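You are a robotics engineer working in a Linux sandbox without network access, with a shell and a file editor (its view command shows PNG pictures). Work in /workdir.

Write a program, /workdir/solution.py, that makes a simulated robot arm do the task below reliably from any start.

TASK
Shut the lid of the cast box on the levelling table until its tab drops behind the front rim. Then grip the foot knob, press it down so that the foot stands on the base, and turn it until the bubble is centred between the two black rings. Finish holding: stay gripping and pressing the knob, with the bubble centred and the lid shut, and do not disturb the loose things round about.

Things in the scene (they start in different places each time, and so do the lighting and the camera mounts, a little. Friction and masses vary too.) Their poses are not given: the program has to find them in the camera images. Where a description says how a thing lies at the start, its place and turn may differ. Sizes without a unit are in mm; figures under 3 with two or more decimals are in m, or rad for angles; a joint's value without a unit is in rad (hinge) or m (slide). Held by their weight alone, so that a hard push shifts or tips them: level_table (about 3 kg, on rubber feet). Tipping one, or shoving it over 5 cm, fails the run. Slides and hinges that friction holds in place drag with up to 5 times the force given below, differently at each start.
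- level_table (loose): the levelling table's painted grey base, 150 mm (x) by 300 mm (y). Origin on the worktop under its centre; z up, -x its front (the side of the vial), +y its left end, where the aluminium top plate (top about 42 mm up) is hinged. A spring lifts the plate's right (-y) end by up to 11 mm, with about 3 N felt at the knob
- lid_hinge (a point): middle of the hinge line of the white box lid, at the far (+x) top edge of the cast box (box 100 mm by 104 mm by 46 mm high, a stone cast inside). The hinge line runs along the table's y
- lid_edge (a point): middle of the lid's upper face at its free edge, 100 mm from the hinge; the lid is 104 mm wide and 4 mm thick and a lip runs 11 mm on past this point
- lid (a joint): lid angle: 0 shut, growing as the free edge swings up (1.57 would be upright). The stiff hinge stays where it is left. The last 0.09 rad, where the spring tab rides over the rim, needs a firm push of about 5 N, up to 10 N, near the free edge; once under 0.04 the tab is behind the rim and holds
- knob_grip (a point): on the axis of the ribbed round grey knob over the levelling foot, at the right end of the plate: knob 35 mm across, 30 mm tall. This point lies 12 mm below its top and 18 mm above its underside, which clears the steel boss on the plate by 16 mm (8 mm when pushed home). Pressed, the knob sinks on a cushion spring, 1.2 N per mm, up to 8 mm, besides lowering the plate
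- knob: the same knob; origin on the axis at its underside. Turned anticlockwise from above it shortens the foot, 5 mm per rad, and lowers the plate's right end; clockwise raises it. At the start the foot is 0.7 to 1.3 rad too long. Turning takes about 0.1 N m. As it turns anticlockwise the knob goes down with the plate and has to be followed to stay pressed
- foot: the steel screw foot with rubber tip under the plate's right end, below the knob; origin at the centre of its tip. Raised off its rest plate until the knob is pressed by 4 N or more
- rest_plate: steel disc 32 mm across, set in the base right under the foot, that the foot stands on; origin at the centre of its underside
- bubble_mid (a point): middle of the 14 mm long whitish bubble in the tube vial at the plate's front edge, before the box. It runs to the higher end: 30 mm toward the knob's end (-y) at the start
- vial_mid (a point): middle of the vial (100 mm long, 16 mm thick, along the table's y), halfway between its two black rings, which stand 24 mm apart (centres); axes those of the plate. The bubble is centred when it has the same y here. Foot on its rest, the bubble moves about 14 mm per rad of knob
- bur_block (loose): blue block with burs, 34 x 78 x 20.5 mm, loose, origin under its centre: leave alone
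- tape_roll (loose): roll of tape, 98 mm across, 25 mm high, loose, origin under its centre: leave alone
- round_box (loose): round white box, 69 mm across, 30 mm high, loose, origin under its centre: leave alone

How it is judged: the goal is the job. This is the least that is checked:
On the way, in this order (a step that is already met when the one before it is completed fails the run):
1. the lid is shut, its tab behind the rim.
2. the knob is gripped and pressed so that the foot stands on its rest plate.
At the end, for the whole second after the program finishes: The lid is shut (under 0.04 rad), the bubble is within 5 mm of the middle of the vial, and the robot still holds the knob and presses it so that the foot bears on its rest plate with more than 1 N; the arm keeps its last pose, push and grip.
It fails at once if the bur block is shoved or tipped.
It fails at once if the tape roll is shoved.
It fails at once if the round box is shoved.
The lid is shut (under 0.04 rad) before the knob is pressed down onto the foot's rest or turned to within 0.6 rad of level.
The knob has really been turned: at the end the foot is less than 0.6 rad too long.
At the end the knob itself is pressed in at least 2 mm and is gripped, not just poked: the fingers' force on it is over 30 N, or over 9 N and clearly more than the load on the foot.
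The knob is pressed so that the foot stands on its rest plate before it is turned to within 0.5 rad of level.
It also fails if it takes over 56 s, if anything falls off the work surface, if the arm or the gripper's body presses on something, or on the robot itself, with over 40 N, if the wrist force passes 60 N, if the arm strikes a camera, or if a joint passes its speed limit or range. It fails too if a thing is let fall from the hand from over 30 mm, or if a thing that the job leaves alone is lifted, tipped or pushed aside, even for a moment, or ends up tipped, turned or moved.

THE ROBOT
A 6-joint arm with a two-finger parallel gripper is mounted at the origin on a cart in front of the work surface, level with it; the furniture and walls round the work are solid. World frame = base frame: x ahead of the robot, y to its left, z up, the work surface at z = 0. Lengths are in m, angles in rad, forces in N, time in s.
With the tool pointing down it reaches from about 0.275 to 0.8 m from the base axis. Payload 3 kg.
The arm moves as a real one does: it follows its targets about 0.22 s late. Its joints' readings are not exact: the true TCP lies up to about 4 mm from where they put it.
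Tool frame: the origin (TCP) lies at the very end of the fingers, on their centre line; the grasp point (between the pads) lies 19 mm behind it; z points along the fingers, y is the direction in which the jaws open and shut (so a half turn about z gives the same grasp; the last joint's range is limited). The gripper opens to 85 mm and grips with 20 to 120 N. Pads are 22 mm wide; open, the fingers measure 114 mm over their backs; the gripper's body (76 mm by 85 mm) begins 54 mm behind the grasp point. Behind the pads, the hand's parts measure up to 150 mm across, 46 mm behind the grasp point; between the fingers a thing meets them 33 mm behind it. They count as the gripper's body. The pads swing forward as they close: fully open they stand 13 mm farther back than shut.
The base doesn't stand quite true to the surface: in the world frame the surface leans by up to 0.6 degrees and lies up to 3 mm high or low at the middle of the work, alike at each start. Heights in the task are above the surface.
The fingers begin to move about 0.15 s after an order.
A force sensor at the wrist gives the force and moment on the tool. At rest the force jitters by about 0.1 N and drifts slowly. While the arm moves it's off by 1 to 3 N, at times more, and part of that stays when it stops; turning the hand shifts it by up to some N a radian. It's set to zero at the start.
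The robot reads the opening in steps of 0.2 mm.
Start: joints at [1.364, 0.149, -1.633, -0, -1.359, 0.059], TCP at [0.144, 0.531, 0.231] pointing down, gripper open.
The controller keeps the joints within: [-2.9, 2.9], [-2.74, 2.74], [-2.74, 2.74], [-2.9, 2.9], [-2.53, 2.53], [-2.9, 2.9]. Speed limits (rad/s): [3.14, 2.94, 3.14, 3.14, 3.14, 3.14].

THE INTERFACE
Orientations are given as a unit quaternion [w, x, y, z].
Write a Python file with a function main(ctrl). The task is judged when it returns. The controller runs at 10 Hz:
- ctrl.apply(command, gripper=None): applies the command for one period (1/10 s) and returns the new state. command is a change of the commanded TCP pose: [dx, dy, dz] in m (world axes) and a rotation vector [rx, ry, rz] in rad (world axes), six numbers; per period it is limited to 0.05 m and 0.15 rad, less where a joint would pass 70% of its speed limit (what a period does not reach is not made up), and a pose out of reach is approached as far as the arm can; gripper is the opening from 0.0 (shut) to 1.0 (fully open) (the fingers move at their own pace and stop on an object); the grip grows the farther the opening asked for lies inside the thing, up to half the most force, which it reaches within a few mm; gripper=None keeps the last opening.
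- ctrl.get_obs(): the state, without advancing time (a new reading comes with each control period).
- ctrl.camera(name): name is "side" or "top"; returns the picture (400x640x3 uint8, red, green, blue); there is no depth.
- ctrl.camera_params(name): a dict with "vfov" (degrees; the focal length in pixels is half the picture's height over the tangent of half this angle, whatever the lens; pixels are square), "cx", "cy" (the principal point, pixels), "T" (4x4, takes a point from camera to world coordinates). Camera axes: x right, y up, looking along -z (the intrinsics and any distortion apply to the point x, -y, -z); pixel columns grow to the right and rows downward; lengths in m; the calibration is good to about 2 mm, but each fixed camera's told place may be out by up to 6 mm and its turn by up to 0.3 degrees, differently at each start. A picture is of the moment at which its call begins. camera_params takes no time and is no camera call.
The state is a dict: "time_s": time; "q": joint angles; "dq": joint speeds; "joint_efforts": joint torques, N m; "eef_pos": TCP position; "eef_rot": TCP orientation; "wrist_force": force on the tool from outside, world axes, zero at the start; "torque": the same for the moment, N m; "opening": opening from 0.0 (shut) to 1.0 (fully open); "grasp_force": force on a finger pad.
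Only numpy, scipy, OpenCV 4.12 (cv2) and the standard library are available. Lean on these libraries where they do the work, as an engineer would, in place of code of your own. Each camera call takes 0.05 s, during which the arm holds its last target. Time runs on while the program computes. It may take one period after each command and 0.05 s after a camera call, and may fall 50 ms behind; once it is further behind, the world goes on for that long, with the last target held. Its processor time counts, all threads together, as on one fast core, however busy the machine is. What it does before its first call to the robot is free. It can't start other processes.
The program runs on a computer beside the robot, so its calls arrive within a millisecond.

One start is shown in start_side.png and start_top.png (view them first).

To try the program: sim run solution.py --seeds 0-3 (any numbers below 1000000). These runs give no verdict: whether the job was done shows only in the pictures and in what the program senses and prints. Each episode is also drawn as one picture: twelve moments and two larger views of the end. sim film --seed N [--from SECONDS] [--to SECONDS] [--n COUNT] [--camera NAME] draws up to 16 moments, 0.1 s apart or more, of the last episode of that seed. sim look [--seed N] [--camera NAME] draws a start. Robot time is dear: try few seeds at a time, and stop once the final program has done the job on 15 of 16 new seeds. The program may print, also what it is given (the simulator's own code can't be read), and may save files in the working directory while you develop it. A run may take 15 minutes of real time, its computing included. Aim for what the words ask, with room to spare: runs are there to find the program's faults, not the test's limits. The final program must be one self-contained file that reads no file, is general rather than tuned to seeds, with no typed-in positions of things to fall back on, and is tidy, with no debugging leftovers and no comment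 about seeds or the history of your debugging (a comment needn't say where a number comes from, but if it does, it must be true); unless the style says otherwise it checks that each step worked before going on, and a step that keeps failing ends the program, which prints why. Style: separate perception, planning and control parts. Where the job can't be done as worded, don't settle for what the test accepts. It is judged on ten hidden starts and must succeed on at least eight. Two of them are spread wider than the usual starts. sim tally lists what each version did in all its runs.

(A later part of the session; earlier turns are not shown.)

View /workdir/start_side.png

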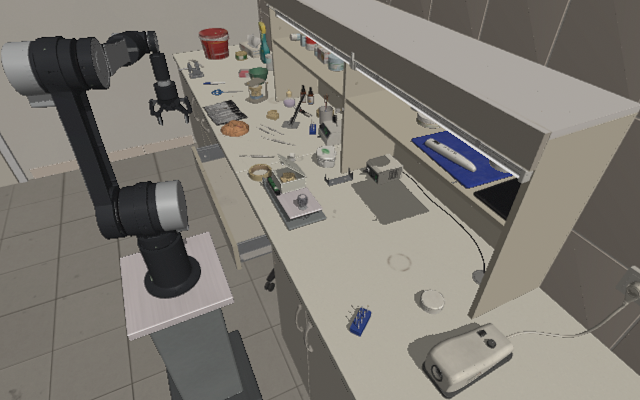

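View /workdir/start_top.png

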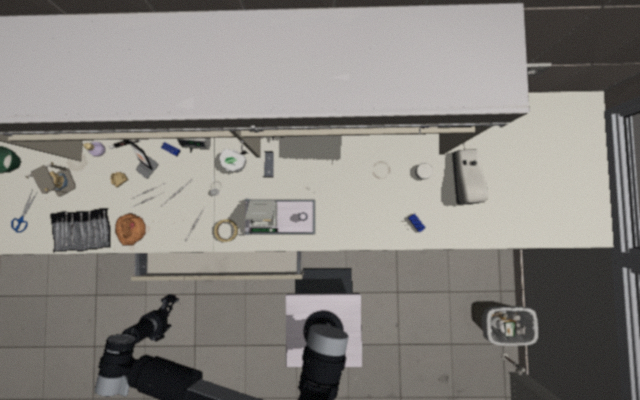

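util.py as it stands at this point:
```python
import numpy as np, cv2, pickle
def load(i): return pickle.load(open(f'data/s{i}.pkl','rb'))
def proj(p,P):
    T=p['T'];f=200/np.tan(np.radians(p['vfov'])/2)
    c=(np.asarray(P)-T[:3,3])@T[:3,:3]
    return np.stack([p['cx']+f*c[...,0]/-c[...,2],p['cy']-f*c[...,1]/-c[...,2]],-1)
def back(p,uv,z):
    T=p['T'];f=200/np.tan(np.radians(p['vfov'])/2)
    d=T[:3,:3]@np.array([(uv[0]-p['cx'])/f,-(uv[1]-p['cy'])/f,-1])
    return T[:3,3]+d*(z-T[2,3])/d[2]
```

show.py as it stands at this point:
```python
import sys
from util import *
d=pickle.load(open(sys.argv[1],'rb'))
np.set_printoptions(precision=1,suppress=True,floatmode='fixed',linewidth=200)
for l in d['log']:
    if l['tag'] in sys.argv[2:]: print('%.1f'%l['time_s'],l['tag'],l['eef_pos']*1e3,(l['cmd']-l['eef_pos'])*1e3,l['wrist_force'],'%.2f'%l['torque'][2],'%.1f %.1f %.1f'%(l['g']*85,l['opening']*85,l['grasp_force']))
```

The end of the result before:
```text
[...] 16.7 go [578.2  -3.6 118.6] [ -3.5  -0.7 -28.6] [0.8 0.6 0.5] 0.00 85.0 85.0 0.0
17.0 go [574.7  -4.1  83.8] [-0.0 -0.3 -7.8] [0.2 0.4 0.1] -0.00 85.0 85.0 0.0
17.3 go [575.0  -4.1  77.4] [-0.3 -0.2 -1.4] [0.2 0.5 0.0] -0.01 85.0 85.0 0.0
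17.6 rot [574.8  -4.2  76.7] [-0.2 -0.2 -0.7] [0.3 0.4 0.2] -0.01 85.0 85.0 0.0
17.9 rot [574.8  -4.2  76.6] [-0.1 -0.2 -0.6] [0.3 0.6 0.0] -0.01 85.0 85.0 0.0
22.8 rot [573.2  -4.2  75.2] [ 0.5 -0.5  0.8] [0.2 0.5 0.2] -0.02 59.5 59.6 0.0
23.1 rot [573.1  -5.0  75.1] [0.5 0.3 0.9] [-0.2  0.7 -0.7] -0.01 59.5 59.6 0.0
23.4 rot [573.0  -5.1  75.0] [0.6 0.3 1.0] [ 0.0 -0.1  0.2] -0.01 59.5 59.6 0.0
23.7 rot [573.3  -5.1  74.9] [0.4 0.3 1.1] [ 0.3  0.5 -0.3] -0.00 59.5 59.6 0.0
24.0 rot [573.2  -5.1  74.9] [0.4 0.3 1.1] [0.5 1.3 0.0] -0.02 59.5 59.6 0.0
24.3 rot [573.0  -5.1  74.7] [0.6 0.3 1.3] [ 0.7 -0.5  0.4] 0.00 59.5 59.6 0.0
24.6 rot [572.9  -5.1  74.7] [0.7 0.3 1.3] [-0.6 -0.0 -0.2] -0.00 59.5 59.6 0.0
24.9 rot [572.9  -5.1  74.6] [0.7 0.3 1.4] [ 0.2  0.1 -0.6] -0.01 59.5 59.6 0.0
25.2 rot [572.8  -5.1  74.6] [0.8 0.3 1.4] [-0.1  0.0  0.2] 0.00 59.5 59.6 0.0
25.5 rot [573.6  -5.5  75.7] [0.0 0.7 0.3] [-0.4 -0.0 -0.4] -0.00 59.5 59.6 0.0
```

```bash
cd /workdir; python3 -c "
from util import *
import glob
rows=[]
for f in sorted(glob.glob('data/e_*')):
  d=pickle.load(open(f,'rb'));o,y=d['pose'];c_,s_=np.cos(y),np.sin(y);V=o+[-.057*c_-.06*s_,-.057*s_+.06*c_,.056]
  for j,c in enumerate(('top','side')):
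    u,v=proj(d[c+'_p'],V).astype(int)
    ims=[d[c][0]]+[s[1+j] for s in d['shots'] if s[0] in ('pressed','t1','t3')]
    rows.append(cv2.hconcat([cv2.resize(s[v-14:v+16,u-16:u+18,::-1],None,fx=14,fy=14,interpolation=cv2.INTER_NEAREST) for s in ims]))
    if c=='side': print(ims[-1][v-3:v+4,u-5:u+6].transpose(2,0,1))
cv2.imwrite('z.png',cv2.vconcat(rows))"
```

View /workdir/z.png

```text
[[[ 56  61  64  64  72  92  97 100 100 100 100]
  [ 44  49  59  62  63  62  71  93 100 100 100]
  [ 30  38  46  55  50  41  57  86  97 100 101]
  [ 27  24  30  40  35  49  86 109 102  93  94]
  [ 65  41  21  21  31  42  97 111  91  58  53]
  [ 94  79  50  27  22  27  42  74  64  43  53]
  [ 62  87  81  64  46  25  24  36  41  49  54]]

 [[ 94 102 109 112 101 100  97  99 100 101 100]
  [ 73  85  98 105 106  97  85  95  99  99 100]
  [ 47  63  78  92  80  69  96  99  97  99 100]
  [ 26  35  51  69  55  87 106 109 105  96  95]
  [ 65  39  22  28  48  73 101 110 111  88  82]
  [ 94  79  49  25  28  48  71  93  98  72  95]
  [ 63  88  82  63  46  26  35  58  64  82  92]]

 [[ 63  68  72  73  74  86  88  90  90  91  90]
  [ 48  57  66  70  70  68  68  84  90  89  91]
  [ 33  43  52  61  55  47  64  80  87  90  90]
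  [ 25  27  35  47  39  57  83  98  93  85  85]
  [ 62  39  22  23  34  48  88  99  89  63  57]
  [ 89  75  47  26  24  32  46  72  68  49  61]
  [ 63  84  77  60  44  26  26  40  44  55  60]]]
[[[126  71  51  60  55  55 203 209 201 201 200]
  [114  67  50  56  54  50 187 199 200 210 194]
  [123  88  53  44  55  38 161 124  80 189 133]
  [113 108  63 102 127  99 175 162 106  87  47]
  [ 79  63  70 186 203 181 154 177 114  52  42]
  [123  79  78 153 141 122 121 179 103  48  41]
  [130 100  52  52  48  49  63  64  41  35  28]]

 [[125  79  92 106 100  79 202 209 201 201 200]
  [117  71  87  98  96  82 186 199 201 209 193]
  [127  92  86  76  87  73 159 123  79 189 134]
  [117 109  83 124 147 114 174 160 107  88  48]
  [ 81  62  96 187 202 181 157 176 114  53  43]
  [127  80  98 158 150 134 129 176 101  49  41]
  [134 101  67  93  81  85  85  68  42  36  29]]

 [[123  71  60  70  65  60 197 200 192 192 191]
  [118  69  57  65  63  57 180 191 192 201 185]
  [128  90  60  53  62  47 156 120  76 184 130]
  [117 107  67 104 127  99 172 158 102  85  47]
  [ 82  64  75 179 194 173 151 172 112  53  45]
  [128  82  81 147 138 121 119 174 101  53  44]
  [135 103  56  62  56  57  67  66  44  40  31]]]
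```

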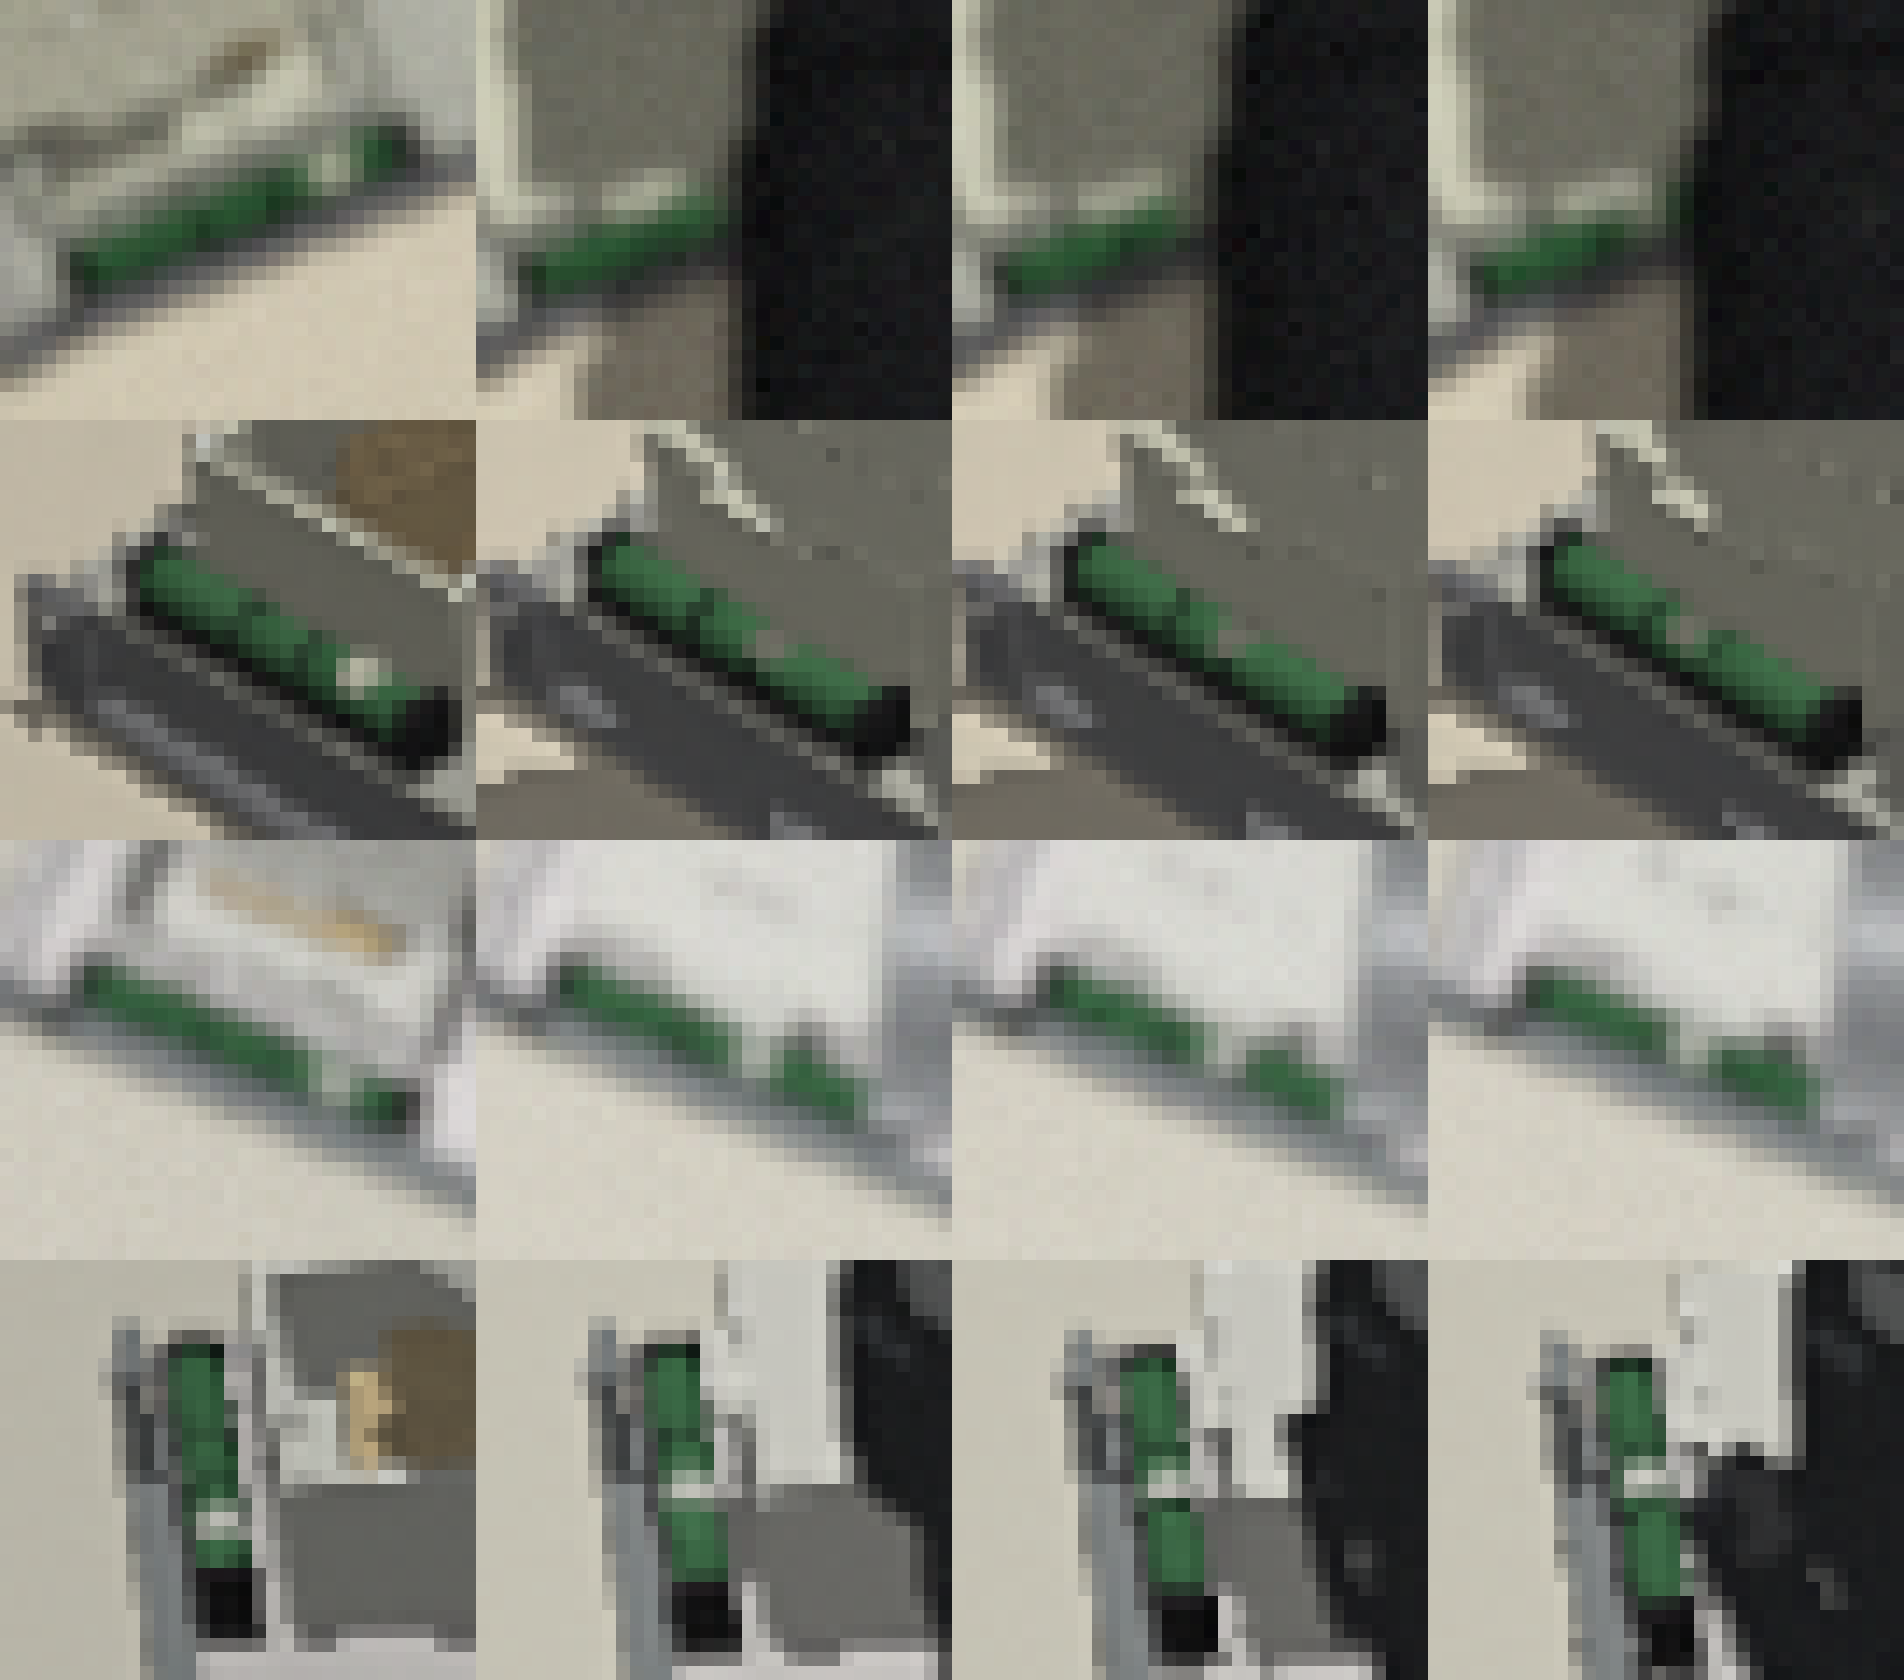

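```bash
cd /workdir; cat > solution.py <<'E'
"""Shut the cast box's lid, then press and turn the foot knob until the table is level.

Perception  finds the table in the top picture and reads the bubble in both pictures.
Planning    turns the table's pose into hand poses.
Control     moves the arm, guarded by the wrist force.
The task steps at the end of the file join the three and check each result.
"""
from dataclasses import dataclass

import cv2
import numpy as np
from scipy.spatial.transform import Rotation

# Layout of the levelling table in its own frame (m), the plate sprung up.
VIAL_MID = np.array([-0.057, 0.060, 0.060])
VIAL_LENGTH = 0.100
KNOB_TOP = np.array([0.0, -0.105, 0.102])
LID_HINGE = np.array([0.065, 0.060, 0.094])

# Behaviour of the knob and the level.
KNOB_JAW_WIDTH = 0.033     # jaw reading at which both pads just touch the knob
CUSHION_RATE = 1200.0      # N/m
CUSHION_TRAVEL = 0.008
FOOT_PITCH = 0.005         # m of plate drop per rad of knob
BUBBLE_PER_RAD = 0.014
BUBBLE_AT_START = -0.030

JAW_SPAN = 0.085
PAD_HALF_WIDTH = 0.011
PERIOD = 0.1
UP = np.array([0.0, 0.0, 1.0])


class StepFailed(Exception):
    """A step of the task could not be done; the message says why."""


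# ---------------------------------------------------------------- perception

@dataclass
class TablePose:
    origin: np.ndarray
    yaw: float

    def direction(self, local):
        return Rotation.from_euler("z", self.yaw).apply(local)

    def point(self, local):
        return self.origin + self.direction(local)


class Camera:
    """A fixed camera whose pictures can be sampled at points of the world."""

    def __init__(self, ctrl, name):
        self.ctrl, self.name = ctrl, name
        self.params = ctrl.camera_params(name)
        self.position = np.asarray(self.params["T"])[:3, 3]

    def picture(self, frames=1):
        return np.mean([self.ctrl.camera(self.name) for _ in range(frames)], axis=0, dtype=np.float32)

    def sample(self, picture, points):
        """Colours seen at a 2-D array of world points."""
        focal = picture.shape[0] / 2 / np.tan(np.radians(self.params["vfov"]) / 2)
        local = (points - self.position) @ np.asarray(self.params["T"])[:3, :3]
        u = self.params["cx"] - focal * local[..., 0] / local[..., 2]
        v = self.params["cy"] + focal * local[..., 1] / local[..., 2]
        return cv2.remap(picture, u.astype(np.float32), v.astype(np.float32), cv2.INTER_LINEAR)

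    def plan_view(self, picture, centre, yaw, xs, ys):
        """The picture rectified onto a level grid about `centre`: rows along x, columns along y."""
        x, y = np.meshgrid(xs, ys, indexing="ij")
        axes = Rotation.from_euler("z", yaw).as_matrix()
        return self.sample(picture, centre + x[..., None] * axes[:, 0] + y[..., None] * axes[:, 1])


def ticks(half_range, step):
    count = round(half_range / step)
    return np.arange(-count, count + 1) * step


def greenness(rgb):
    """Share of green over the other colours; much the same in light and shadow."""
    return (rgb[..., 1] - np.maximum(rgb[..., 0], rgb[..., 2])) / (rgb.sum(axis=-1) + 30)


def find_vial(camera, picture):
    """Middle and yaw of the green bar that best fits the vial within the arm's reach, or None."""
    step = 0.002
    centre = np.array([0.53, 0.0, VIAL_MID[2]])
    xs, ys = ticks(0.26, step), ticks(0.5, step)
    green = np.clip(greenness(camera.plan_view(picture, centre, 0.0, xs, ys)), 0, 0.12)
    x, y = np.meshgrid(ticks(0.07, step), ticks(0.07, step), indexing="ij")
    best_score, best = 0.03, None
    for yaw in ticks(0.9, 0.05):
        across = np.abs(x * np.cos(yaw) + y * np.sin(yaw))
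        along = np.abs(y * np.cos(yaw) - x * np.sin(yaw))
        bar = (across < 0.006) & (along < VIAL_LENGTH / 2)
        surround = (across < 0.020) & (along < VIAL_LENGTH / 2 + 0.014) & ~bar
        kernel = (bar / bar.sum() - surround / surround.sum()).astype(np.float32)
        _, score, _, (col, row) = cv2.minMaxLoc(cv2.filter2D(green, -1, kernel))
        if score > best_score:
            best_score, best = score, (centre + [xs[row], ys[col], 0.0], yaw)
    return best


def find_knob(camera, picture, guess):
    """Centre of the knob's top near `guess`: a pale cap inside a dark rim. None if there is none."""
    step = 0.001
    xs = ticks(0.04, step)
    grey = camera.plan_view(picture, guess, 0.0, xs, xs).mean(axis=-1)
    radius = np.hypot(*np.meshgrid(ticks(0.018, step), ticks(0.018, step)))
    cap, rim = radius < 0.008, (radius > 0.012) & (radius < 0.017)
    template = np.where(cap, 1.0, 0.0).astype(np.float32)
    match = cv2.matchTemplate(grey, template, cv2.TM_CCOEFF_NORMED, mask=(cap | rim).astype(np.float32))
    _, score, _, (col, row) = cv2.minMaxLoc(np.nan_to_num(match, posinf=0.0, neginf=0.0))
    if score < 0.5:
        return None
    margin = len(radius) // 2
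    return guess + [xs[row + margin], xs[col + margin], 0.0]


def find_table(camera, picture):
    """The table's pose from its vial and knob as seen from above, or None."""
    vial = find_vial(camera, picture)
    if vial is None:
        return None
    vial_mid, yaw = vial
    span = KNOB_TOP - VIAL_MID
    knob = find_knob(camera, picture, vial_mid + Rotation.from_euler("z", yaw).apply(span))
    if knob is None:
        return None
    seen = knob - vial_mid
    if abs(np.linalg.norm(seen) - np.linalg.norm(span)) > 0.012:
        return None
    yaw = np.arctan2(seen[1], seen[0]) - np.arctan2(span[1], span[0])
    return TablePose(knob - Rotation.from_euler("z", yaw).apply(KNOB_TOP), yaw)


def read_bubble(camera, picture, table):
    """The bubble's y from the middle of the vial, or None unless the whole vial is in view.

    It is measured against the vial's own ends, so errors in the camera's pose drop out.
    """
    step = 0.0005
    xs, ys = ticks(0.035, step), ticks(0.085, step)
    view = camera.plan_view(picture, table.point(VIAL_MID), table.yaw, xs, ys)
    row = np.argmax(np.clip(greenness(view), 0, None).sum(axis=1))
    line = view[np.abs(xs - xs[row]) <= 0.003].mean(axis=0)

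    green = line[:, 1] - (line[:, 0] + line[:, 2]) / 2
    level = np.percentile(green, 75)
    if level < 10:
        return None
    tube = ys[(green > level / 2) & (greenness(line) > 0.04)]
    if tube.size == 0 or abs(np.ptp(tube) - VIAL_LENGTH) > 0.008:
        return None
    ys = ys - (tube[0] + tube[-1]) / 2

    # The bubble is the only part of the tube with much red in it.
    inside = np.abs(ys) < VIAL_LENGTH / 2 - 0.008
    ys, red = ys[inside], line[inside, 0]
    pale = red - np.median(red)
    if pale.max() < 0.4 * np.median(red):
        return None
    weight = np.clip(pale - 0.3 * pale.max(), 0, None) * (np.abs(ys - ys[np.argmax(pale)]) < 0.012)
    return float(np.average(ys, weights=weight))
E
cat > tp.py <<'E'
from util import *
import solution as S, glob, time
class C:
    def __init__(s,d): s.d=d
    def camera_params(s,n): return s.d[n+'_p']
def f(b): return '  None' if b is None else '%6.1f'%(b*1e3)
for fn in sorted(glob.glob('data/s?.pkl'))+sorted(glob.glob('data/e_*')):
    d=pickle.load(open(fn,'rb'));cams={c:S.Camera(C(d),c) for c in ('top','side')}
    im={c:np.mean(d[c],0,dtype=np.float32) for c in cams};t=time.process_time()
    T=S.find_table(cams['top'],im['top']);t=time.process_time()-t
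    v=S.find_vial(cams['top'],im['top'])
    print(fn,T,'%.3f'%v[1],((T.point(S.VIAL_MID)-v[0])*1e3).round(1),'%.2f'%t,[f(S.read_bubble(cams[c],im[c],T)) for c in cams])
    for s in d.get('shots',[]): print('   ',s[0],[f(S.read_bubble(cams[c],s[1+j].astype(np.float32),T)) for j,c in enumerate(cams)])
E
python3 tp.py
```

```text
data/s0.pkl TablePose(origin=array([0.58358176, 0.0107717 , 0.        ]), yaw=np.float64(-0.3942824304873689)) -0.400 [0.  0.1 0. ] 0.28 [' -29.8', ' -27.7']
data/s1.pkl TablePose(origin=array([ 5.36840334e-01,  9.30809713e-02, -1.38777878e-17]), yaw=np.float64(0.35281770807983326)) 0.350 [-1.4  1.7 -0. ] 0.21 [' -29.8', ' -29.4']
data/s2.pkl TablePose(origin=array([ 5.78578736e-01, -5.10931806e-02, -1.38777878e-17]), yaw=np.float64(-0.3285997388107642)) -0.300 [-0.   2.1 -0. ] 0.21 [' -29.7', ' -28.3']
data/s3.pkl TablePose(origin=array([0.48273446, 0.03674833, 0.        ]), yaw=np.float64(0.06925095586654417)) 0.000 [-0.3  0.7  0. ] 0.22 [' -30.1', ' -28.8']
data/s4.pkl TablePose(origin=array([ 4.83411441e-01,  4.12946984e-02, -1.38777878e-17]), yaw=np.float64(-0.3443390697022888)) -0.350 [ 0.  1. -0.] 0.21 [' -30.1', ' -29.2']
data/s5.pkl TablePose(origin=array([ 5.68592829e-01, -6.20509388e-02, -1.38777878e-17]), yaw=np.float64(0.2859990373015042)) 0.300 [-1.   1.4 -0. ] 0.21 [' -30.4', ' -30.7']
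data/s6.pkl TablePose(origin=array([0.59872523, 0.00660925, 0.        ]), yaw=np.float64(-0.09999999999999987)) -0.100 [0. 0. 0.] 0.21 [' -30.0', ' -29.9']
data/s7.pkl TablePose(origin=array([0.49392743, 0.1302217 , 0.        ]), yaw=np.float64(-0.2290848833588941)) -0.200 [ 0.  -0.4  0. ] 0.22 [' -30.3', ' -28.3']
data/e_0.538_0.094.pkl TablePose(origin=array([ 5.36840334e-01,  9.30809713e-02, -1.38777878e-17]), yaw=np.float64(0.35281770807983326)) 0.350 [-1.4  1.7 -0. ] 0.22 [' -29.8', ' -29.7']
    pre [' -29.8', ' -29.4']
    above ['  None', ' -29.7']
    pressed ['  None', ' -13.4']
    t0 ['  None', ' -11.2']
    t1 ['  None', '  -8.0']
    t2 ['  None', '  -4.0']
    t3 ['  None', '  -1.0']
    end ['  None', '  -1.0']
data/e_0.584_0.010.pkl TablePose(origin=array([0.58358176, 0.0107717 , 0.        ]), yaw=np.float64(-0.3942824304873689)) -0.400 [0.  0.1 0. ] 0.21 [' -29.8', ' -27.7']
    pre ['  None', ' -27.9']
    above ['  None', '  None']
    pressed [' -12.8', ' -10.9']
    t0 [' -11.4', '  -8.7']
    t1 ['  None', '  -5.5']
    t2 ['  None', '  -1.9']
    t3 ['  None', '   0.3']
    end ['  None', '   0.4']
```

```bash
cd /workdir; cat >> solution.py <<'E'


# ------------------------------------------------------------------ planning

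LID_PUSH_RADIUS = 0.082    # from the hinge to where the fingertip bears on the lid
LID_PUSH_SHIFT = 0.015     # toward the plate's hinge, so that the push tilts the plate less
LID_HAND_LEAN = 0.25       # keeps the wrist clear of the shelf over the back of the bench
GRIP_DEPTH = 0.027         # fingertips below the knob's top


def hand_down(yaw, lean=0.0):
    """Hand pointing down, jaws along the y axis turned by `yaw`, the wrist leaning toward -x."""
    return Rotation.from_euler("ZYX", [yaw, -lean, np.pi])


def plan_lid_sweep(table):
    """Hand orientation, and TCP positions that carry the fingertips' edge round the lid's hinge.

    The sweep starts behind an upright lid and ends a little short of shut.
    """
    hand = hand_down(table.yaw, LID_HAND_LEAN)
    edge_to_tcp = hand.apply([PAD_HALF_WIDTH, 0.0, 0.0])
    path = [table.point(LID_HINGE + [-LID_PUSH_RADIUS * np.cos(angle), LID_PUSH_SHIFT,
                                     LID_PUSH_RADIUS * np.sin(angle)]) + edge_to_tcp
            for angle in np.linspace(1.5, 0.2, 27)]
    return hand, path


def plan_shut_height(hand):
    """TCP height at which the leaning fingertips rest on the shut lid."""
    return LID_HINGE[2] + hand.apply([PAD_HALF_WIDTH, 0.0, 0.0])[2]


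def plan_grip_yaw(knob, viewpoint):
    """Hand yaw from which the turn leaves the jaws edge-on to the camera that watches the vial."""
    sight = knob - viewpoint
    return np.arctan2(sight[1], sight[0]) - np.pi / 2 - 0.8


def plan_turn(bubble):
    """Anticlockwise turn of the knob that brings the bubble to the middle."""
    return -bubble / BUBBLE_PER_RAD


# ------------------------------------------------------------------- control

class Arm:
    """Keeps the commanded pose and steps it at the control rate."""

    FORCE_LIMIT = 38.0

    def __init__(self, ctrl):
        self.ctrl = ctrl
        self.state = ctrl.get_obs()
        self.target = self.position
        self.hand = Rotation.from_quat(np.roll(self.state["eef_rot"], -1))
        self.force_zero = np.zeros(3)

    @property
    def position(self):
        return np.array(self.state["eef_pos"])

    @property
    def force(self):
        return self.state["wrist_force"] - self.force_zero

    @property
    def jaw_width(self):
        return self.state["opening"] * JAW_SPAN

    @property
    def grip_force(self):
        return self.state["grasp_force"]

    def step(self, shift=(0, 0, 0), spin=(0, 0, 0), jaws=None):
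        """One period: shift and spin the commanded pose, and order the jaws to a width."""
        self.state = self.ctrl.apply(np.r_[shift, spin], None if jaws is None else jaws / JAW_SPAN)
        self.target = self.target + shift
        self.hand = Rotation.from_rotvec(spin) * self.hand
        if np.linalg.norm(self.force) > self.FORCE_LIMIT:
            raise StepFailed("the wrist force rose to %.0f N" % np.linalg.norm(self.force))

    def wait(self, seconds, jaws=None):
        for _ in range(round(seconds / PERIOD)):
            self.step(jaws=jaws)

    def tare(self):
        readings = []
        for _ in range(3):
            self.step()
            readings.append(self.state["wrist_force"])
        self.force_zero = np.mean(readings, axis=0)

    def move(self, goal, hand=None, jaws=None, speed=0.25, turn_rate=1.1, max_force=15.0):
        """A smooth straight move in free space; stops if it meets something."""
        shift = goal - self.target
        spin = np.zeros(3) if hand is None else (hand * self.hand.inv()).as_rotvec()
        seconds = 1.5 * max(np.linalg.norm(shift) / speed, np.linalg.norm(spin) / turn_rate)
        phase = np.linspace(0, 1, int(seconds / PERIOD) + 3)
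        allowed = max_force + np.linalg.norm(self.force)
        for share in np.diff(phase ** 2 * (3 - 2 * phase)):
            self.step(share * shift, share * spin, jaws)
            if np.linalg.norm(self.force) > allowed:
                self.step(self.position - self.target)
                raise StepFailed("the hand met something on its way")

    def settle(self):
        """Wait until the arm has come to rest on its commanded position."""
        for _ in range(15):
            before = self.position
            self.step()
            if (np.linalg.norm(self.position - before) < 0.0002
                    and np.linalg.norm(self.position - self.target) < 0.0012):
                return
        if np.linalg.norm(self.position - self.target) > 0.008:
            raise StepFailed("the arm did not reach its target")

    def push_down(self, force, floor):
        """Lower the hand until it pushes with `force`; returns the heights and forces on the way."""
        trace = []
        while self.force[2] < force:
            if self.position[2] < floor or self.target[2] < floor - 0.012:
                raise StepFailed("the fingers found nothing to push on")
            self.step(-UP * (0.0006 if self.force[2] < 0.5 * force else 0.0003))
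            trace.append((self.position[2], self.force[2]))
        return np.array(trace).reshape(-1, 2)

    def feel_offset(self, width):
        """Close the jaws gently round a thing of the given width until a pad touches it.

        Returns the thing's offset from the TCP along the jaws, or None if nothing is there.
        """
        pad_stiffness = 7000.0
        axis = self.hand.apply([0.0, 1.0, 0.0])
        self.tare()
        for jaws in np.arange(self.jaw_width, width - 0.005, -0.0012):
            self.step(jaws=jaws)
            push = self.force @ axis
            if abs(push) > 1.0:
                slack = (self.jaw_width - width) / 2 + abs(push) / pad_stiffness
                return axis * np.sign(push) * max(slack, 0.0)
            if self.grip_force > 3.0:
                return np.zeros(3)
        return None


class KnobHold:
    """Holds the gripped knob down with a steady force and gives way to it sideways."""

    PRESS = 7.5

    def __init__(self, arm):
        self.arm = arm
        self.start_height = arm.position[2]
        self.turned = 0.0

    @property
    def pressed(self):
        return self.arm.force[2] > self.PRESS - 2.0

    @property
    def plate_drop(self):
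        """How far the plate has gone down: the hand's travel less the cushion's share."""
        cushion = np.clip(self.arm.force[2] / CUSHION_RATE, 0.0, CUSHION_TRAVEL)
        return self.start_height - self.arm.position[2] - cushion

    def step(self, turn=0.0):
        force = self.arm.force
        excess = force - [0.0, 0.0, self.PRESS]
        dead_band = np.array([1.5, 1.5, 0.3 if excess[2] < 0 else 2.0])
        excess -= np.clip(excess, -dead_band, dead_band)
        give = np.clip(excess * [4e-5, 4e-5, 1.6e-4], [-3e-4, -3e-4, -7e-4], [3e-4, 3e-4, 4e-4])
        self.arm.step(give - UP * FOOT_PITCH * turn, UP * turn)
        self.turned += turn
        if self.plate_drop > 0.018:
            raise StepFailed("the fingers slid down the knob")

    def hold(self, seconds):
        for _ in range(round(seconds / PERIOD)):
            self.step()

    def press(self):
        for _ in range(70):
            if self.arm.force[2] > self.PRESS - 0.8:
                return
            self.step()
        raise StepFailed("the knob did not press down onto the foot")

    def turn(self, angle):
        steps = int(abs(angle) / 0.05) + 1
        for _ in range(steps):
            self.step(angle / steps)


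# ---------------------------------------------------------------------- task

def locate_table(top):
    for _ in range(3):
        table = find_table(top, top.picture(frames=3))
        if table is not None:
            return table
    raise StepFailed("the levelling table was not found in the top picture")


def felt_click(forces):
    """True if the push rose over the tab and fell away again before the final stop."""
    return forces.size > 0 and np.max(np.maximum.accumulate(forces) - forces) > 1.8


def shut_lid(arm, table):
    """Sweep the lid down and push its tab home. Returns how much higher than planned the lid lies."""
    hand, path = plan_lid_sweep(table)
    arm.move(path[0] + 0.06 * UP, hand, jaws=0.0, speed=0.3)
    arm.move(path[0])
    arm.settle()
    arm.tare()
    for point in path[1:]:
        arm.step(point - arm.target)
        if np.linalg.norm(arm.force) > 20.0:
            raise StepFailed("the lid would not swing down")
    arm.wait(0.3)

    # Without a click, the lid counts as shut once a push twice what the tab needs has met a stop.
    shut_height = plan_shut_height(hand)
    trace = arm.push_down(12.0, shut_height - 0.016)
    if not felt_click(trace[:, 1]):
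        trace = np.vstack([trace, arm.push_down(24.0, shut_height - 0.016)])
    light = trace[trace[:, 1] < 4.0]
    height_error = (light[-1, 0] if len(light) else arm.position[2]) - shut_height
    arm.move(arm.target + 0.05 * UP)
    if abs(height_error) > 0.010:
        raise StepFailed("the lid stopped %.0f mm from where it lies when shut" % (1000 * height_error))
    return height_error


def centre_on_knob(arm, knob_top, grip_yaw):
    """Bring the open jaws round the knob and centre them by touch in two directions."""
    arm.move(knob_top + 0.035 * UP, hand_down(grip_yaw + np.pi / 2), jaws=JAW_SPAN)
    centre = knob_top - GRIP_DEPTH * UP
    arm.move(centre, speed=0.08, max_force=6.0)
    for yaw in (grip_yaw + np.pi / 2, grip_yaw):
        arm.move(centre, hand_down(yaw), jaws=0.074)
        arm.settle()
        felt_from = arm.position
        offset = arm.feel_offset(KNOB_JAW_WIDTH)
        arm.wait(0.2, jaws=0.074 if yaw != grip_yaw else arm.jaw_width + 0.006)
        if offset is None:
            raise StepFailed("the knob was not between the fingers")
        axis = arm.hand.apply([0.0, 1.0, 0.0])
        centre = centre + axis * (axis @ (felt_from + offset - centre))
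    arm.move(centre)
    arm.settle()


def grip_knob(arm):
    arm.wait(0.2, jaws=KNOB_JAW_WIDTH + 0.006)
    arm.tare()
    for jaws in np.arange(KNOB_JAW_WIDTH + 0.003, KNOB_JAW_WIDTH - 0.006, -0.0015):
        arm.step(jaws=jaws)
    arm.wait(0.3, jaws=KNOB_JAW_WIDTH / 2)
    check_grip(arm)


def check_grip(arm):
    if arm.grip_force < 35.0 or abs(arm.jaw_width - KNOB_JAW_WIDTH) > 0.006:
        raise StepFailed("the knob is not firmly gripped")


def estimate_bubble(cameras, table, knob):
    """The bubble's place and its source: the cameras, or the plate's drop if the arm hides the vial."""
    readings = [read_bubble(camera, camera.picture(), table) for camera in cameras]
    felt = BUBBLE_AT_START + knob.plate_drop * BUBBLE_PER_RAD / FOOT_PITCH
    seen = [reading for reading in readings if reading is not None and abs(reading - felt) < 0.010]
    print("DBG", readings, felt, knob.turned, knob.arm.force)
    return (np.mean(seen), "seen") if seen else (felt, "felt, the vial being hidden")


def level_plate(arm, cameras, table):
    """Press the gripped knob and turn it until the bubble is centred."""
    knob = KnobHold(arm)
    for _ in range(6):
        knob.press()
        knob.hold(0.8)
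        check_grip(arm)
        bubble, source = estimate_bubble(cameras, table, knob)
        if abs(bubble) < 0.0012 and knob.pressed:
            break
        turn = plan_turn(bubble)
        if not 0.0 < knob.turned + turn < 1.8:
            raise StepFailed("the bubble does not follow the knob")
        knob.turn(turn * 0.85)
    else:
        raise StepFailed("the bubble did not settle in the middle")
    print("Level: knob turned %.2f rad, pressed with %.1f N, bubble at %+.1f mm (%s)."
          % (knob.turned, arm.force[2], 1000 * bubble, source))


def main(ctrl):
    top, side = Camera(ctrl, "top"), Camera(ctrl, "side")
    try:
        table = locate_table(top)
        arm = Arm(ctrl)
        height_error = shut_lid(arm, table)
        knob_top = table.point(KNOB_TOP) + height_error * UP
        centre_on_knob(arm, knob_top, plan_grip_yaw(knob_top, side.position))
        grip_knob(arm)
        level_plate(arm, (side, top), table)
    except StepFailed as failure:
        print("Stopped:", failure)
E
cat > mkdev.sh <<'E'
cat solution.py > dev.py; cat >> dev.py <<'F'

import pickle, sys
_main=main
class Proxy:
    def __init__(s,c): s.c=c;s.d={'log':[],'pics':[]};s.cmd=np.array(c.get_obs()['eef_pos']);s.g=1
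    def __getattr__(s,n): return getattr(s.c,n)
    def apply(s,u,g=None):
        o=s.c.apply(u,g);s.cmd=s.cmd+u[:3]
        if g is not None: s.g=g
        f=sys._getframe();n=[]
        while f.f_code.co_name!='main': n.append(f.f_code.co_name);f=f.f_back
        s.d['log'].append(dict(o,cmd=s.cmd,g=s.g,tag=n[-1]+'.'+n[-2]));return o
    def camera(s,n):
        im=s.c.camera(n);s.d['pics'].append((n,im));return im
def main(ctrl):
    p=Proxy(ctrl)
    for n in ('top','side'): p.d[n+'_p']=ctrl.camera_params(n)
    try: _main(p)
    finally:
        p.d['end']={n:ctrl.camera(n) for n in ('top','side')}
        n='data/r_%d.pkl'%(abs(p.d['top_p']['T'][0,3])*1e6%1e5);pickle.dump(p.d,open(n,'wb'));print(n)
F
E
sed -i "s/if l\['tag'\] in sys.argv\[2:\]/if any(a in l['tag'] for a in sys.argv[2:])/" show.py; sh mkdev.sh; sim run dev.py --seeds 2-4
```

```text
seed 2: ran (38.62 s, 0.17 s of it while the program computed)
  peaks (forces smoothed over 0.04 s; joint_speed as a share of its limit): {'wrist_N': 15.57, 'joint_speed': 0.38}
  printed:
    DBG [-0.013761401094180349, -0.014603583788446062] -0.01641207281141736 0.0 [-1.50965473 -1.16391508  7.27652482]
    DBG [-0.0034848011144313924, -0.0022034564773592063] -0.004171909040886185 0.8610798982225872 [-1.29144637 -0.06989593  7.4675669 ]
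    DBG [-0.0013146104003595469, -0.001223620450473173] -0.0022426079746391513 1.033759146544802 [-1.70036872 -1.80465179  7.22686558]
    DBG [0.0003782446912761406, 0.0005112240848261486] -0.0010322782485615231 1.110812583087938 [-0.29237513  1.93964167  7.83475788]
    Level: knob turned 1.11 rad, pressed with 7.8 N, bubble at +0.4 mm (seen).
    data/r_66892.pkl
seed 3: ran (35.12 s, 0.17 s of it while the program computed)
  peaks (forces smoothed over 0.04 s; joint_speed as a share of its limit): {'wrist_N': 19.23, 'joint_speed': 0.32}
  printed:
    DBG [-0.013910605353408366, -0.012476439334631438] -0.015468066234276575 0.0 [-1.72331723  0.26976364  7.25944845]
    DBG [-0.002895668063099761, -0.0019374667280182877] -0.004171096357819395 0.8010352851726371 [-1.61121114 -1.45404394  7.54497051]
    DBG [-0.0005972689535379945, -0.0008507148029714552] -0.0020480670478790763 0.9477554484744352 [-1.68543412 -1.40170389  7.12317532]
    Level: knob turned 0.95 rad, pressed with 7.1 N, bubble at -0.7 mm (seen).
    data/r_82130.pkl
seed 4: ran (37.11 s, 0.16 s of it while the program computed)
  peaks (forces smoothed over 0.04 s; joint_speed as a share of its limit): {'wrist_N': 16.69, 'joint_speed': 0.47}
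  printed:
    DBG [-0.010746393695855005, None] -0.012149458188718733 0.0 [-2.04191545 -0.49132954  7.26694034]
    DBG [-0.001845599656700656, None] -0.0035857558961346764 0.6524596172483396 [-1.80274531 -0.55166431  7.42768408]
    DBG [-0.0010260286375073065, None] -0.0021003441962368988 0.7645138821194508 [-1.74590173 -1.18694627  7.25008394]
    Level: knob turned 0.76 rad, pressed with 7.3 N, bubble at -1.0 mm (seen).
    data/r_82729.pkl
seed 2 drawn, picture: /workdir/pics/film_13_2.png
seed 3 drawn, picture: /workdir/pics/film_13_3.png
seed 4 drawn, picture: /workdir/pics/film_13_4.png
3 run
```

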